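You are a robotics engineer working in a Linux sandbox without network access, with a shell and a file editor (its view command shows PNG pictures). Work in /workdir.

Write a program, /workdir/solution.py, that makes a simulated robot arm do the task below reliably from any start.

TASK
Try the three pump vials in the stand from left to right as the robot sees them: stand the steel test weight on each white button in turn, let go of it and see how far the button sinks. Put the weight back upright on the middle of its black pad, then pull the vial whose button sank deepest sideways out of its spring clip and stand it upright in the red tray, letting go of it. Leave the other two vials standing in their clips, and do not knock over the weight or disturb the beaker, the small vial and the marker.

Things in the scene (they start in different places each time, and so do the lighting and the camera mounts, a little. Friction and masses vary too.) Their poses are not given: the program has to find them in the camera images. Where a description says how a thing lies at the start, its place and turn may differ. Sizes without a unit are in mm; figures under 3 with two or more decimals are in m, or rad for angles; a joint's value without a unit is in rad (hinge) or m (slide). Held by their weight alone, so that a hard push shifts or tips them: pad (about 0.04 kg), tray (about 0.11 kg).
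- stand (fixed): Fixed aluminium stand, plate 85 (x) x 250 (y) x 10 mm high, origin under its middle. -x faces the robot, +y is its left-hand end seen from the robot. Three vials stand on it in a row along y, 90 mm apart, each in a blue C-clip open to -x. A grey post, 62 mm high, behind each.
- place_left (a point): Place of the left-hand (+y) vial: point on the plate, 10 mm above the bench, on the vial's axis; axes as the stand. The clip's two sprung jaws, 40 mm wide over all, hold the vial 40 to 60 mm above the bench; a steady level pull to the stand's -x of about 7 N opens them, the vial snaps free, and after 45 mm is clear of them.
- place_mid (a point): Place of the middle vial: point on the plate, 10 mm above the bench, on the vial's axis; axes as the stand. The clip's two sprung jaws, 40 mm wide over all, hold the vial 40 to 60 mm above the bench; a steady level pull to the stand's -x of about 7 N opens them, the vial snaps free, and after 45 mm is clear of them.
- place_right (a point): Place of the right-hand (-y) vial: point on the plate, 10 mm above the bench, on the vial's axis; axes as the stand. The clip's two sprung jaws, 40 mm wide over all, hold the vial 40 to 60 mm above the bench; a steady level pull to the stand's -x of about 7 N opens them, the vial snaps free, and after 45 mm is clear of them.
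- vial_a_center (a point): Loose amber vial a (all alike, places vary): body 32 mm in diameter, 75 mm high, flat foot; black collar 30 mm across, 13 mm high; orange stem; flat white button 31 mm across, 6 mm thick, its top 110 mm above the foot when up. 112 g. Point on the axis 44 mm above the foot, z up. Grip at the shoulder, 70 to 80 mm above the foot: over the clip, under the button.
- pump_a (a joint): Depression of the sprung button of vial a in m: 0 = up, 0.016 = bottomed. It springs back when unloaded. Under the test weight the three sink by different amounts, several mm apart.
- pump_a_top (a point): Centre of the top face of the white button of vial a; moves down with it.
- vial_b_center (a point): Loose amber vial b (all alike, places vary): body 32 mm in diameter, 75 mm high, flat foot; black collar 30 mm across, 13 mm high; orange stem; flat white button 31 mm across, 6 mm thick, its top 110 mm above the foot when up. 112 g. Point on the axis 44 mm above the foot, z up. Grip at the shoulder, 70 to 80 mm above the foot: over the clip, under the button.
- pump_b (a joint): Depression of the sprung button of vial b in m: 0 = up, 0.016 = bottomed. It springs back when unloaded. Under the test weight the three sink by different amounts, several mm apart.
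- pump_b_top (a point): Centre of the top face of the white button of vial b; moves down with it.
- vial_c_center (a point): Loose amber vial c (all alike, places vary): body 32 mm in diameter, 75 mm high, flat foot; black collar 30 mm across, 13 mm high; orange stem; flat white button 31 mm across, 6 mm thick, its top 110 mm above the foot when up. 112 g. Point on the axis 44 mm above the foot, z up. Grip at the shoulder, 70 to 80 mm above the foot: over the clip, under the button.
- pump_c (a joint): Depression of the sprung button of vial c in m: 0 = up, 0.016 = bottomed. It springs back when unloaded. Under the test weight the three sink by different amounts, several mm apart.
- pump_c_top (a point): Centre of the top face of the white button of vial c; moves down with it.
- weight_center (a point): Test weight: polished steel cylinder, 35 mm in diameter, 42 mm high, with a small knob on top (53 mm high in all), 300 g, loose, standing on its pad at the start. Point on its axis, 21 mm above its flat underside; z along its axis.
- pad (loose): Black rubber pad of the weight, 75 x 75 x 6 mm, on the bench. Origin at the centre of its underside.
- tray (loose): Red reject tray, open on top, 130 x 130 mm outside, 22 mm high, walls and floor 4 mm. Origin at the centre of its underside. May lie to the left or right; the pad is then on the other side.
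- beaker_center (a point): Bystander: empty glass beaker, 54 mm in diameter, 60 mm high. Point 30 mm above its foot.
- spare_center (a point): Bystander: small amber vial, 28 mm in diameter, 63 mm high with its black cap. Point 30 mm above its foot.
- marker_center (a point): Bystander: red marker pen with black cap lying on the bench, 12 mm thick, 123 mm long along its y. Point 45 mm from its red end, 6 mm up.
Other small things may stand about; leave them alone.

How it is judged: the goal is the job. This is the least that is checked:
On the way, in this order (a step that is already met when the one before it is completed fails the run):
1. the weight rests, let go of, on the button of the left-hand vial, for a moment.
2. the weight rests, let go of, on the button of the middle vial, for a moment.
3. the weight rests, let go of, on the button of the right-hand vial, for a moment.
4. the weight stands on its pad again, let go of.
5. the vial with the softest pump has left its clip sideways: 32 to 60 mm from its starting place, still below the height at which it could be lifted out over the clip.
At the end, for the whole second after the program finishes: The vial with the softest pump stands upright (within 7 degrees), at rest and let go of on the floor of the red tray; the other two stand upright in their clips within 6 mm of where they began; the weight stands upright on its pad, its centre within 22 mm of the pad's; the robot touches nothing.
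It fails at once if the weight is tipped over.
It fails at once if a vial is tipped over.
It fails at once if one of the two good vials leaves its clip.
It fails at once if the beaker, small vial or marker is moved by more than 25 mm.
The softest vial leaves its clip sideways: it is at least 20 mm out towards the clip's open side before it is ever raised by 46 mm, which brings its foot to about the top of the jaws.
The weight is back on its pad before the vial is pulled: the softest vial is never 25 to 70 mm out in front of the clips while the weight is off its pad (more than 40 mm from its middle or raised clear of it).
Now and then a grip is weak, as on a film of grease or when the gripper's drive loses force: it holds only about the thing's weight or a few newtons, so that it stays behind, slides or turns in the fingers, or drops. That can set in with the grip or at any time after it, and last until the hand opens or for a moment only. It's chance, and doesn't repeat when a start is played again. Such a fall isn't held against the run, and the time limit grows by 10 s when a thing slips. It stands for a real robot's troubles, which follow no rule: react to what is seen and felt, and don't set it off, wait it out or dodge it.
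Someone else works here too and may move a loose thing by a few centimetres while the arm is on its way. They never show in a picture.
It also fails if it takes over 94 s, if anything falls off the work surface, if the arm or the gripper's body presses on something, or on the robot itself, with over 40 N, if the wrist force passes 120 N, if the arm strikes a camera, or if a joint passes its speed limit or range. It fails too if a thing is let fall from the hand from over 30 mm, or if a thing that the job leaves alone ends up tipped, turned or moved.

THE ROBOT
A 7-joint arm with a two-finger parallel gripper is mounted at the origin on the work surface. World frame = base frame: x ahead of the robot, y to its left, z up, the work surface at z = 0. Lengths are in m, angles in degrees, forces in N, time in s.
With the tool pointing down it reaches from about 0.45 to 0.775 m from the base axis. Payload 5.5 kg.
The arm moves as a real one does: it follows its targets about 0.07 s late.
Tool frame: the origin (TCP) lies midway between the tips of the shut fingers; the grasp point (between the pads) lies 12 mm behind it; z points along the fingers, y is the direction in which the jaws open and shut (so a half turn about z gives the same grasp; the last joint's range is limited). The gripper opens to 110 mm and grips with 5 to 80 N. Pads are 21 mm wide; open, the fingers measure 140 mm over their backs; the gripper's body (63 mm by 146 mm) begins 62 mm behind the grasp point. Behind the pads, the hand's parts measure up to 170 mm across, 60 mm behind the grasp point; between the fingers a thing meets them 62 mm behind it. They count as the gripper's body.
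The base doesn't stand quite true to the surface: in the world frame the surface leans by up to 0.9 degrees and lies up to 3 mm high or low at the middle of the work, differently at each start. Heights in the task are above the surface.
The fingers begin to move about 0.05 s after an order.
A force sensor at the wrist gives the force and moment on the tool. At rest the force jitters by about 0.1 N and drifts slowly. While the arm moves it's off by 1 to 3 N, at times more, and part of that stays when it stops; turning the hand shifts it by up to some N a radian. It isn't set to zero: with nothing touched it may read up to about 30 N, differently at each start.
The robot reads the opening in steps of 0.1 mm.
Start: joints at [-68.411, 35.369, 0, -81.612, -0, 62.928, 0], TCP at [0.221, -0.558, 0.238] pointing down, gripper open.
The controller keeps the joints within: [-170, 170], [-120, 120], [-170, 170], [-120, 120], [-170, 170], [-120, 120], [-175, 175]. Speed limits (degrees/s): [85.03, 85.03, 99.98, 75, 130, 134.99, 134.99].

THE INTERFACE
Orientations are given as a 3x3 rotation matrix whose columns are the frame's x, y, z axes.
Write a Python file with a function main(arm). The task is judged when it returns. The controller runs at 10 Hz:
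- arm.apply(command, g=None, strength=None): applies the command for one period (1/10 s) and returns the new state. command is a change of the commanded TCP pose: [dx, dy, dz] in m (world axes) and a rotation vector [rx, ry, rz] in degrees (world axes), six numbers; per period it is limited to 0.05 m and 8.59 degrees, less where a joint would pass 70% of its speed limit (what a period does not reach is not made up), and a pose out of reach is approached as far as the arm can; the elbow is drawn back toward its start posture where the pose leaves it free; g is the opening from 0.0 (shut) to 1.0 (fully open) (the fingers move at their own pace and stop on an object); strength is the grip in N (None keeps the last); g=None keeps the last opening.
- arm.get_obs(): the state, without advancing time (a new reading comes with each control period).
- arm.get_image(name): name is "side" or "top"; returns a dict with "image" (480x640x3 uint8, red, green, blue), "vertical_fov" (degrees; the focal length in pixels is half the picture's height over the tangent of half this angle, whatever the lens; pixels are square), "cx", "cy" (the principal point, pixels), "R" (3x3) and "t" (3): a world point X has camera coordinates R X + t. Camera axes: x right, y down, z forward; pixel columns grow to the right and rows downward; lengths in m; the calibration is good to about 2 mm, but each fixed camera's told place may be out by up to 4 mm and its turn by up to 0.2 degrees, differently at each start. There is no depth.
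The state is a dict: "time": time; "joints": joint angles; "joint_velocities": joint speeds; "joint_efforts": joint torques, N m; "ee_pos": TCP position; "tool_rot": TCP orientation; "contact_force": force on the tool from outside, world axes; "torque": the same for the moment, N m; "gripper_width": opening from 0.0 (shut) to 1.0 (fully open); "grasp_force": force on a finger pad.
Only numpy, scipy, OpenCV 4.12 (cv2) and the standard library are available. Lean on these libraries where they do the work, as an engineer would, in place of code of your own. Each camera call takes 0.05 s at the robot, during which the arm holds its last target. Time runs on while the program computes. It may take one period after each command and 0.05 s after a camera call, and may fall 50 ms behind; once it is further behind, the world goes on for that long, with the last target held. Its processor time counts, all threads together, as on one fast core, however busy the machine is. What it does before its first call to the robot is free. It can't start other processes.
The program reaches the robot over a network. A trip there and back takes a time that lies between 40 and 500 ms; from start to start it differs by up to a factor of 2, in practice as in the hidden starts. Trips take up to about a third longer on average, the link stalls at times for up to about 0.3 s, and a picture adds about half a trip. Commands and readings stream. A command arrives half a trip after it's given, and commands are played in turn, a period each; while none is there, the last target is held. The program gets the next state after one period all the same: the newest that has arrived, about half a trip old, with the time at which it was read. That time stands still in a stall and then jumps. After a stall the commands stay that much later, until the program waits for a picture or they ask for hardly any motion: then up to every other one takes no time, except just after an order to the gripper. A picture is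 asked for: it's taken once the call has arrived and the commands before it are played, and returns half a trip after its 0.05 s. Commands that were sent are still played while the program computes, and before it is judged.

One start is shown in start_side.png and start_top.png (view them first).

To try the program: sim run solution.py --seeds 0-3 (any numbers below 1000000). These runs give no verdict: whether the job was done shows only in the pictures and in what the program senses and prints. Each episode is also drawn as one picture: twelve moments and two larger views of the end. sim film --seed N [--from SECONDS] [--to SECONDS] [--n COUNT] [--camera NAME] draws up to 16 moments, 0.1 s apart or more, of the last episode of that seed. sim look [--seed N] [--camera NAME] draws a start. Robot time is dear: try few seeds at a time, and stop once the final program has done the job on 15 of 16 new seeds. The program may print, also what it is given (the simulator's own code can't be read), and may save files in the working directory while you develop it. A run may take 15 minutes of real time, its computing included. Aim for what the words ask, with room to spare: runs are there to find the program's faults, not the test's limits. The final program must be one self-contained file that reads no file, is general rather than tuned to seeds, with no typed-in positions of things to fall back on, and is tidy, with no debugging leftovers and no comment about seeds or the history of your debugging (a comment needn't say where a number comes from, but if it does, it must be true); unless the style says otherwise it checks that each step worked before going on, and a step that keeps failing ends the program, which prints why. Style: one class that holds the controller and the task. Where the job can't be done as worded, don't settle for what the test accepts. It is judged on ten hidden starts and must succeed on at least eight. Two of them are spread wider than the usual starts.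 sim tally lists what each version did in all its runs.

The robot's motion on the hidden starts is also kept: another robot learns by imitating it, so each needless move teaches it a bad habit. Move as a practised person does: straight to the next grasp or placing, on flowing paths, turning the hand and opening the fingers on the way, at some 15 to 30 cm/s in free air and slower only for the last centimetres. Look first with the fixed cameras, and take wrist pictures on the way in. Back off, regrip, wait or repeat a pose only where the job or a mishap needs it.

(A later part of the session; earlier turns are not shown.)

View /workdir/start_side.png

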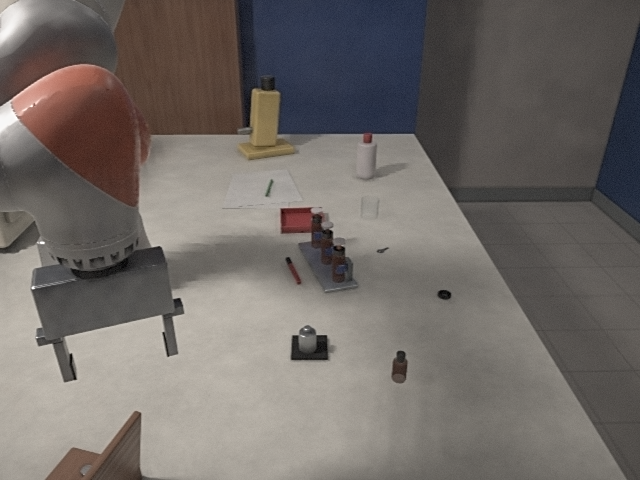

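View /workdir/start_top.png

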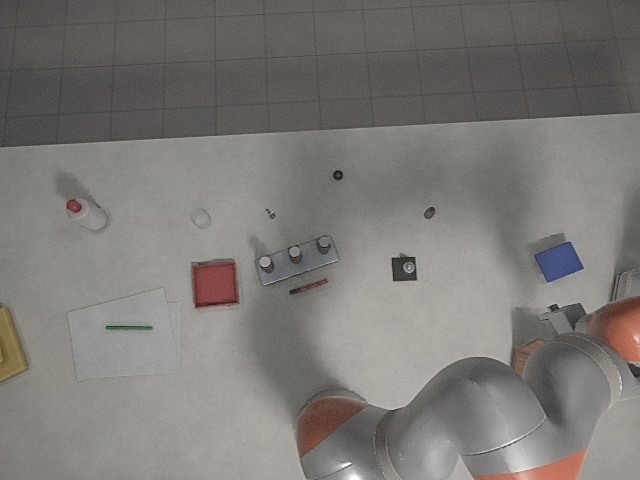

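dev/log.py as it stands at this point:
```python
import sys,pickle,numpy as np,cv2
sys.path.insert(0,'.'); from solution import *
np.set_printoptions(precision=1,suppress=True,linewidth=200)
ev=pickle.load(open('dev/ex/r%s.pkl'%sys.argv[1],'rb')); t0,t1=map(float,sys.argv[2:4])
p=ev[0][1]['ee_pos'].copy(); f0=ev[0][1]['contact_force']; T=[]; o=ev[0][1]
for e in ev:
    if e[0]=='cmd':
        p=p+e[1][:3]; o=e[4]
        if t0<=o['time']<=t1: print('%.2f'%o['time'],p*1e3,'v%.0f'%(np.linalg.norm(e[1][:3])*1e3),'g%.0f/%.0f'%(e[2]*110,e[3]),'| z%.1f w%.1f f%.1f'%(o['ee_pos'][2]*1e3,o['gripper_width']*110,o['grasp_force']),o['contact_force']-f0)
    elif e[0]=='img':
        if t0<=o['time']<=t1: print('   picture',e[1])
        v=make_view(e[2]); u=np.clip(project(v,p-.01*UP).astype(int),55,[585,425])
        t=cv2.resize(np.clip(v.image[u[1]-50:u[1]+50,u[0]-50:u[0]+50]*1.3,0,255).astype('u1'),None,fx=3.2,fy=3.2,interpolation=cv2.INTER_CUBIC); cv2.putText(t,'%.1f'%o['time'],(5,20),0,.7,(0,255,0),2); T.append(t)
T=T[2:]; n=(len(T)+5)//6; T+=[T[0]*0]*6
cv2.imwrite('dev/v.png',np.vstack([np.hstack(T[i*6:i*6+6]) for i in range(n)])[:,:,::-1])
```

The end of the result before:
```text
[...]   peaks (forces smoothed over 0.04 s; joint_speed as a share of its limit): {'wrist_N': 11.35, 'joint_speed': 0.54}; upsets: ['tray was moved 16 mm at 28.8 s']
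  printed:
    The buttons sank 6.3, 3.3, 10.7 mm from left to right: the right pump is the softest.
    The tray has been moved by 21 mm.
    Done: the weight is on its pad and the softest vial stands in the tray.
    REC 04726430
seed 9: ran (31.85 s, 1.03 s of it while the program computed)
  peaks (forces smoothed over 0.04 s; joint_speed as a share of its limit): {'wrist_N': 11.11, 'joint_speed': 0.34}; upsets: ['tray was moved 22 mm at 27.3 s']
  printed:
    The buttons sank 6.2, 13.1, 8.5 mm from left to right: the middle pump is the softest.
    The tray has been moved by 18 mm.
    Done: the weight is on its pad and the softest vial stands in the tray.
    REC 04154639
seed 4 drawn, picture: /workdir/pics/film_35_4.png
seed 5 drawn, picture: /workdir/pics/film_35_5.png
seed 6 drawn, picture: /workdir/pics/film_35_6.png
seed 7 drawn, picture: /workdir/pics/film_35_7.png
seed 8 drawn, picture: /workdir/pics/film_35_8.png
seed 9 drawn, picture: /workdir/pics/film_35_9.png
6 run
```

```bash
cd /workdir; python3 dev/log.py 6 22 40 | awk 'NR<110'; cp dev/v.png dev/v6.png; python3 dev/log.py 9 0 0
```

View /workdir/dev/v6.png

View /workdir/dev/v.png

```text
22.05 [381.8 277.2  57.4] v1 g0/6 | z59.9 w34.7 f6.0 [ 0.2 -0.2 -2.6]
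22.15 [381.8 277.2  56. ] v1 g0/6 | z58.4 w34.7 f6.0 [ 0.1 -0.7 -2.3]
22.24 [381.8 277.2  54.5] v1 g0/6 | z57.1 w34.7 f6.0 [-0.1 -0.  -2.2]
22.35 [381.8 277.2  53. ] v1 g0/6 | z55.5 w34.7 f6.0 [-0.6 -0.2 -2.5]
22.44 [381.8 277.2  51.5] v1 g0/6 | z54.1 w34.7 f6.0 [-0.2 -0.1 -2.6]
22.53 [381.8 277.2  50.1] v1 g0/6 | z52.8 w34.7 f6.0 [-0.   0.2 -2.4]
22.64 [381.8 277.2  48.6] v1 g0/6 | z51.2 w34.7 f6.0 [ 0.   0.5 -3. ]
22.75 [381.8 277.2  47.1] v1 g0/6 | z49.6 w34.7 f6.0 [ 0.2  0.3 -2.8]
22.84 [381.8 277.2  45.7] v1 g0/6 | z48.2 w34.7 f6.0 [ 0.5  0.4 -2.8]
22.93 [381.8 277.2  44.2] v1 g0/6 | z46.9 w34.7 f6.0 [ 0.1  0.1 -2.5]
23.05 [381.8 277.2  42.7] v1 g0/6 | z45.2 w34.7 f6.0 [-0.1 -0.1 -2.3]
23.15 [381.8 277.2  41.2] v1 g0/6 | z43.7 w34.7 f6.0 [-0.2 -0.3 -3. ]
23.25 [381.8 277.2  39.8] v1 g0/6 | z42.2 w34.7 f6.0 [ 0.2 -0.2 -2.6]
23.35 [381.8 277.2  38.3] v1 g0/6 | z40.8 w34.7 f6.0 [-0.2 -0.1 -2.6]
23.45 [381.8 277.2  36.8] v1 g0/6 | z39.3 w34.7 f6.0 [-0.  -0.1 -2.6]
23.55 [381.8 277.2  35.3] v1 g0/6 | z38.0 w34.7 f6.0 [ 0.1 -0.2 -2. ]
23.64 [381.8 277.2  33.9] v1 g0/6 | z36.7 w34.7 f6.0 [ 0.5 -0.2 -2. ]
23.75 [381.8 277.2  32.4] v1 g0/6 | z35.1 w34.7 f6.0 [-0.  -0.4 -2.9]
23.84 [381.8 277.2  30.9] v1 g0/6 | z33.8 w34.7 f6.0 [-0.   0.5 -2.7]
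23.94 [381.8 277.2  29.5] v1 g0/6 | z32.3 w34.7 f6.0 [ 0.5  0.  -2.8]
24.03 [381.8 277.2  28. ] v1 g0/6 | z30.9 w34.7 f6.0 [ 0.7  0.1 -2.7]
24.15 [381.8 277.2  26.5] v1 g0/6 | z29.2 w34.7 f6.0 [ 0.4 -0.3 -2.4]
24.25 [381.8 277.2  25. ] v1 g0/6 | z27.7 w34.7 f6.0 [ 0.2 -0.3 -2.9]
24.34 [381.8 277.2  23.6] v1 g0/6 | z26.4 w34.7 f6.0 [ 0.4 -0.1 -2.2]
24.45 [381.8 277.2  22.1] v1 g0/6 | z24.8 w34.7 f6.0 [-0.3 -0.3 -2.8]
24.55 [381.8 277.2  20.6] v1 g0/6 | z23.3 w34.7 f6.0 [ 0.1 -0.1 -2.5]
24.64 [381.8 277.2  19.2] v1 g0/6 | z22.1 w34.7 f6.0 [-2.2 -1.  13.1]
24.74 [381.8 277.2  19.2] v0 g60/6 | z20.7 w34.7 f6.0 [-3.3 -0.7 13. ]
24.85 [381.8 277.2  19.2] v0 g60/6 | z19.4 w37.7 f0.0 [-0.5 -0.6 -0.3]
24.93 [381.8 277.2  19.2] v0 g60/6 | z19.2 w55.2 f0.0 [ 0.5 -0.3  0.2]
25.05 [381.8 277.2  22.9] v4 g60/6 | z19.2 w59.6 f0.0 [ 0.3 -0.1  0.3]
25.14 [381.8 277.2  34.1] v11 g60/6 | z19.7 w60.0 f0.0 [ 0.5  0.1 -0.6]
25.25 [381.8 277.2  52.8] v19 g60/6 | z24.8 w60.0 f0.0 [ 0.2 -0.4 -1.6]
25.34 [381.8 277.2  72.4] v20 g60/6 | z35.5 w60.0 f0.0 [ 0.2 -0.7 -1.6]
25.45 [384.  275.6  85.6] v13 g60/6 | z55.2 w60.0 f0.0 [0.3 0.7 1.2]
25.53 [395.5 267.4  97.8] v19 g60/6 | z70.9 w60.0 f0.0 [ 1.3 -1.   1.2]
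25.65 [413.8 253.2 108.9] v26 g60/6 | z87.0 w60.0 f0.0 [-2.7  1.3 -0.9]
25.74 [433.1 236.5 117.7] v27 g60/6 | z98.1 w60.0 f0.0 [-1.9  3.3 -0.3]
25.85 [451.9 218.3 124.9] v27 g60/6 | z109.8 w60.0 f0.0 [ 1.6 -0.   0.7]
25.95 [469.8 199.  130.9] v27 g60/6 | z118.4 w60.0 f0.0 [0.8 0.8 0.5]
26.01 [486.8 178.5 136.1] v27 g60/6 | z122.7 w60.0 f0.0 [-0.3 -0.9  1.3]
26.15 [502.8 157.1 140.6] v27 g60/6 | z131.5 w60.0 f0.0 [ 0.5 -1.4 -0.1]
26.25 [517.6 134.8 144.5] v27 g60/6 | z136.6 w60.0 f0.0 [ 2.7 -0.9  0.5]
26.35 [531.3 111.7 147.9] v27 g60/6 | z141.1 w60.0 f0.0 [ 0.3  0.3 -3.7]
26.45 [543.8  87.9 150.8] v27 g60/6 | z144.9 w60.0 f0.0 [ 0.6 -0.3 -0.9]
26.53 [555.1  63.4 153.1] v27 g60/6 | z147.7 w60.0 f0.0 [ 0.8 -0.3  0.2]
26.65 [565.2  38.4 154.8] v27 g60/6 | z151.0 w60.0 f0.0 [ 1.4  0.9 -1.1]
26.74 [574.1  12.8 156. ] v27 g60/6 | z153.1 w60.0 f0.0 [1.2 0.7 0.4]
26.85 [581.7 -13.2 156.5] v27 g60/6 | z155.0 w60.0 f0.0 [-0.3 -1.7  1.9]
26.93 [588.  -39.5 156.1] v27 g60/6 | z155.9 w60.0 f0.0 [ 0.3 -0.2 -1.3]
27.04 [593.1 -66.  154.6] v27 g60/6 | z156.4 w60.0 f0.0 [1.  1.4 0.8]
27.15 [596.8 -92.3 151. ] v27 g60/6 | z155.9 w60.0 f0.0 [1.9 2.4 0.4]
27.23 [ 598.9 -112.5  145.1] v21 g60/6 | z154.5 w60.0 f0.0 [-0.  -2.2  1.2]
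27.34 [ 599.7 -122.8  136.4] v13 g60/6 | z150.6 w60.0 f0.0 [-0.3 -4.1  2.4]
27.44 [ 599.7 -123.5  123.6] v13 g60/6 | z144.5 w60.0 f0.0 [ 0.5 -2.8  0.5]
27.54 [ 599.7 -123.5  104.7] v19 g60/6 | z135.6 w60.0 f0.0 [ 0.2 -2.5  0.3]
27.65 [ 599.7 -123.5   91.1] v14 g60/6 | z120.9 w60.0 f0.0 [ 1.9 -0.8  0.8]
27.75 [ 599.7 -123.5   84.2] v7 g60/6 | z103.5 w60.0 f0.0 [-0.7 -0.9 -1.4]
27.85 [ 599.7 -123.5   78.4] v6 g60/6 | z90.7 w60.0 f0.0 [-0.4 -0.3 -1.9]
27.95 [ 599.7 -123.5   74.9] v3 g60/6 | z83.5 w60.0 f0.0 [ 0.5 -0.8 -0.1]
28.05 [ 599.7 -123.5   74.9] v0 g0/32 | z78.1 w60.0 f0.0 [ 0.2 -0.6 -0.1]
28.15 [ 599.7 -123.5   74.9] v0 g0/32 | z75.1 w57.0 f0.0 [ 0.1 -0.  -0.3]
28.25 [ 599.7 -123.5   74.9] v0 g0/32 | z74.9 w31.1 f32.0 [ 0.6 -0.3 -0.2]
28.35 [ 596.1 -123.3   75. ] v4 g0/32 | z74.9 w31.1 f32.0 [ 0.5  0.  -0.6]
28.45 [ 590.3 -122.9   75.3] v6 g0/32 | z74.9 w31.1 f32.0 [ 4.6  0.2 -0.9]
28.54 [ 584.4 -122.5   75.5] v6 g0/32 | z75.2 w31.1 f32.0 [ 6.8 -0.8 -1.4]
28.64 [ 578.5 -122.1   75.8] v6 g0/32 | z75.4 w31.1 f32.0 [ 2.4 -0.6 -1.2]
28.74 [ 571.9 -121.7   76.1] v7 g0/32 | z75.5 w31.1 f32.0 [-1.4  0.6 -2. ]
28.85 [ 558.9 -120.9   76.6] v13 g0/32 | z75.8 w31.1 f32.0 [ 1.2 -0.4 -0.9]
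28.95 [ 546.8 -120.1   78.2] v12 g0/32 | z76.1 w31.1 f32.0 [ 1.1  1.1 -1.9]
29.05 [ 539.  -119.6   89.8] v14 g0/32 | z76.8 w31.1 f32.0 [-0.3  0.4 -2.5]
29.15 [ 535.4 -119.4  110.4] v21 g0/32 | z80.2 w31.1 f32.0 [-0.9  0.6 -5.5]
29.24 [ 534.9 -119.3  126.6] v16 g0/32 | z91.4 w31.1 f32.0 [-1.9 -0.7 -4.6]
29.34 [ 536.9 -125.   137.6] v13 g0/32 | z110.5 w31.1 f32.0 [-0.2  0.3 -1.3]
29.45 [ 542.5 -141.9  146.6] v20 g0/32 | z127.5 w31.1 f32.0 [0.3 1.6 1.4]
29.54 [ 549.7 -166.8  153. ] v27 g0/32 | z137.7 w31.1 f32.0 [-0.3  3.8  0.1]
29.65 [ 555.9 -193.4  156.3] v27 g0/32 | z147.2 w31.1 f32.0 [ 0.   3.  -1.1]
29.75 [ 560.7 -220.4  157.3] v27 g0/32 | z153.2 w31.1 f32.0 [ 1.3 -0.5 -0.2]
29.84 [ 564.2 -247.5  155.9] v27 g0/32 | z156.2 w31.1 f32.0 [ 0.7 -0.4 -2.1]
29.95 [ 566.1 -269.2  152.2] v22 g0/32 | z157.0 w31.1 f32.0 [ 1.1  0.4 -1.4]
30.05 [ 566.9 -282.7  147.4] v14 g0/32 | z155.3 w31.1 f32.0 [ 0.7 -0.9 -0.8]
30.15 [ 567.1 -288.7  143.3] v7 g0/32 | z151.6 w31.1 f32.0 [-0.3 -2.6 -1.6]
30.25 [ 567.2 -291.9  138.4] v6 g0/32 | z146.9 w31.1 f32.0 [-0.1 -1.7 -0.6]
30.35 [ 567.2 -292.2  134.8] v4 g0/32 | z142.5 w31.1 f32.0 [ 0.1 -1.3 -0.4]
   picture side
30.74 [ 567.2 -292.2  131. ] v4 g0/32 | z134.7 w31.1 f32.0 [ 0.3 -0.2 -1. ]
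30.84 [ 567.2 -292.2  120.5] v11 g0/32 | z134.0 w31.1 f32.0 [ 0.8 -0.2 -0.4]
30.96 [ 567.2 -292.2  108.9] v12 g0/32 | z127.9 w31.1 f32.0 [ 0.3 -1.2 -0. ]
31.05 [ 567.2 -292.2   97.2] v12 g0/32 | z120.6 w31.1 f32.0 [ 0.1 -0.1  1. ]
31.16 [ 567.2 -292.2   85.6] v12 g0/32 | z110.4 w31.1 f32.0 [ 2.  -0.6 -1.7]
31.26 [ 567.2 -292.2   75. ] v11 g0/32 | z98.7 w31.1 f32.0 [-0.3  0.6 -2.3]
31.35 [ 567.2 -292.2   71. ] v4 g0/32 | z88.1 w31.1 f32.0 [-0.8  0.3 -2.2]
31.44 [ 567.2 -292.2   69.6] v1 g0/6 | z78.2 w31.1 f32.0 [ 0.1 -0.4 -3. ]
31.56 [ 567.2 -292.2   68.1] v1 g0/6 | z71.5 w31.6 f6.0 [-0.4 -0.9 -3.2]
31.64 [ 567.2 -292.2   66.7] v1 g0/6 | z69.9 w31.6 f6.0 [-0.1  0.  -1.2]
31.75 [ 567.2 -292.2   65.2] v1 g0/6 | z68.4 w31.6 f6.0 [ 0.2 -0.3  0.7]
31.86 [ 567.2 -292.2   63.7] v1 g0/6 | z66.9 w31.6 f6.0 [ 0.6 -0.1  1.1]
31.96 [ 567.2 -292.2   62.5] v1 g0/6 | z65.4 w31.6 f6.0 [ 0.1 -0.   0.7]
32.06 [ 567.2 -292.2   61.8] v1 g0/6 | z64.0 w31.6 f6.0 [0.8 0.3 0.9]
32.16 [ 567.2 -292.2   61.8] v0 g0/6 | z62.7 w31.6 f6.0 [0.6 0.1 0.6]
32.25 [ 567.2 -292.2   61.8] v0 g0/6 | z62.0 w31.6 f6.0 [ 0.4 -0.4  0.6]
32.36 [ 567.2 -292.2   61.8] v0 g0/6 | z61.8 w31.7 f6.0 [ 0.4 -0.2  0.9]
32.45 [ 567.2 -292.2   61.8] v0 g60/6 | z61.8 w31.7 f6.0 [ 0.3 -0.2  0.8]
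32.56 [ 567.2 -292.2   61.8] v0 g60/6 | z61.8 w31.7 f6.0 [ 0.4 -0.1  0.7]
32.66 [ 567.2 -292.2   61.8] v0 g60/6 | z61.8 w53.0 f0.0 [ 0.3 -0.2  0.2]
32.76 [ 567.2 -292.2   65.1] v3 g60/6 | z61.8 w59.1 f0.0 [ 0.1 -0.2  0.2]
32.86 [ 567.2 -292.2   74.9] v10 g60/6 | z62.0 w59.9 f0.0 [ 0.3  0.3 -1. ]
32.95 [ 567.2 -292.2   91.2] v16 g60/6 | z64.5 w60.0 f0.0 [ 0.9  0.6 -2.6]
33.06 [ 567.2 -292.2  110.6] v19 g60/6 | z73.8 w60.0 f0.0 [ 0.1  0.4 -1.3]
   picture top
   picture side
```

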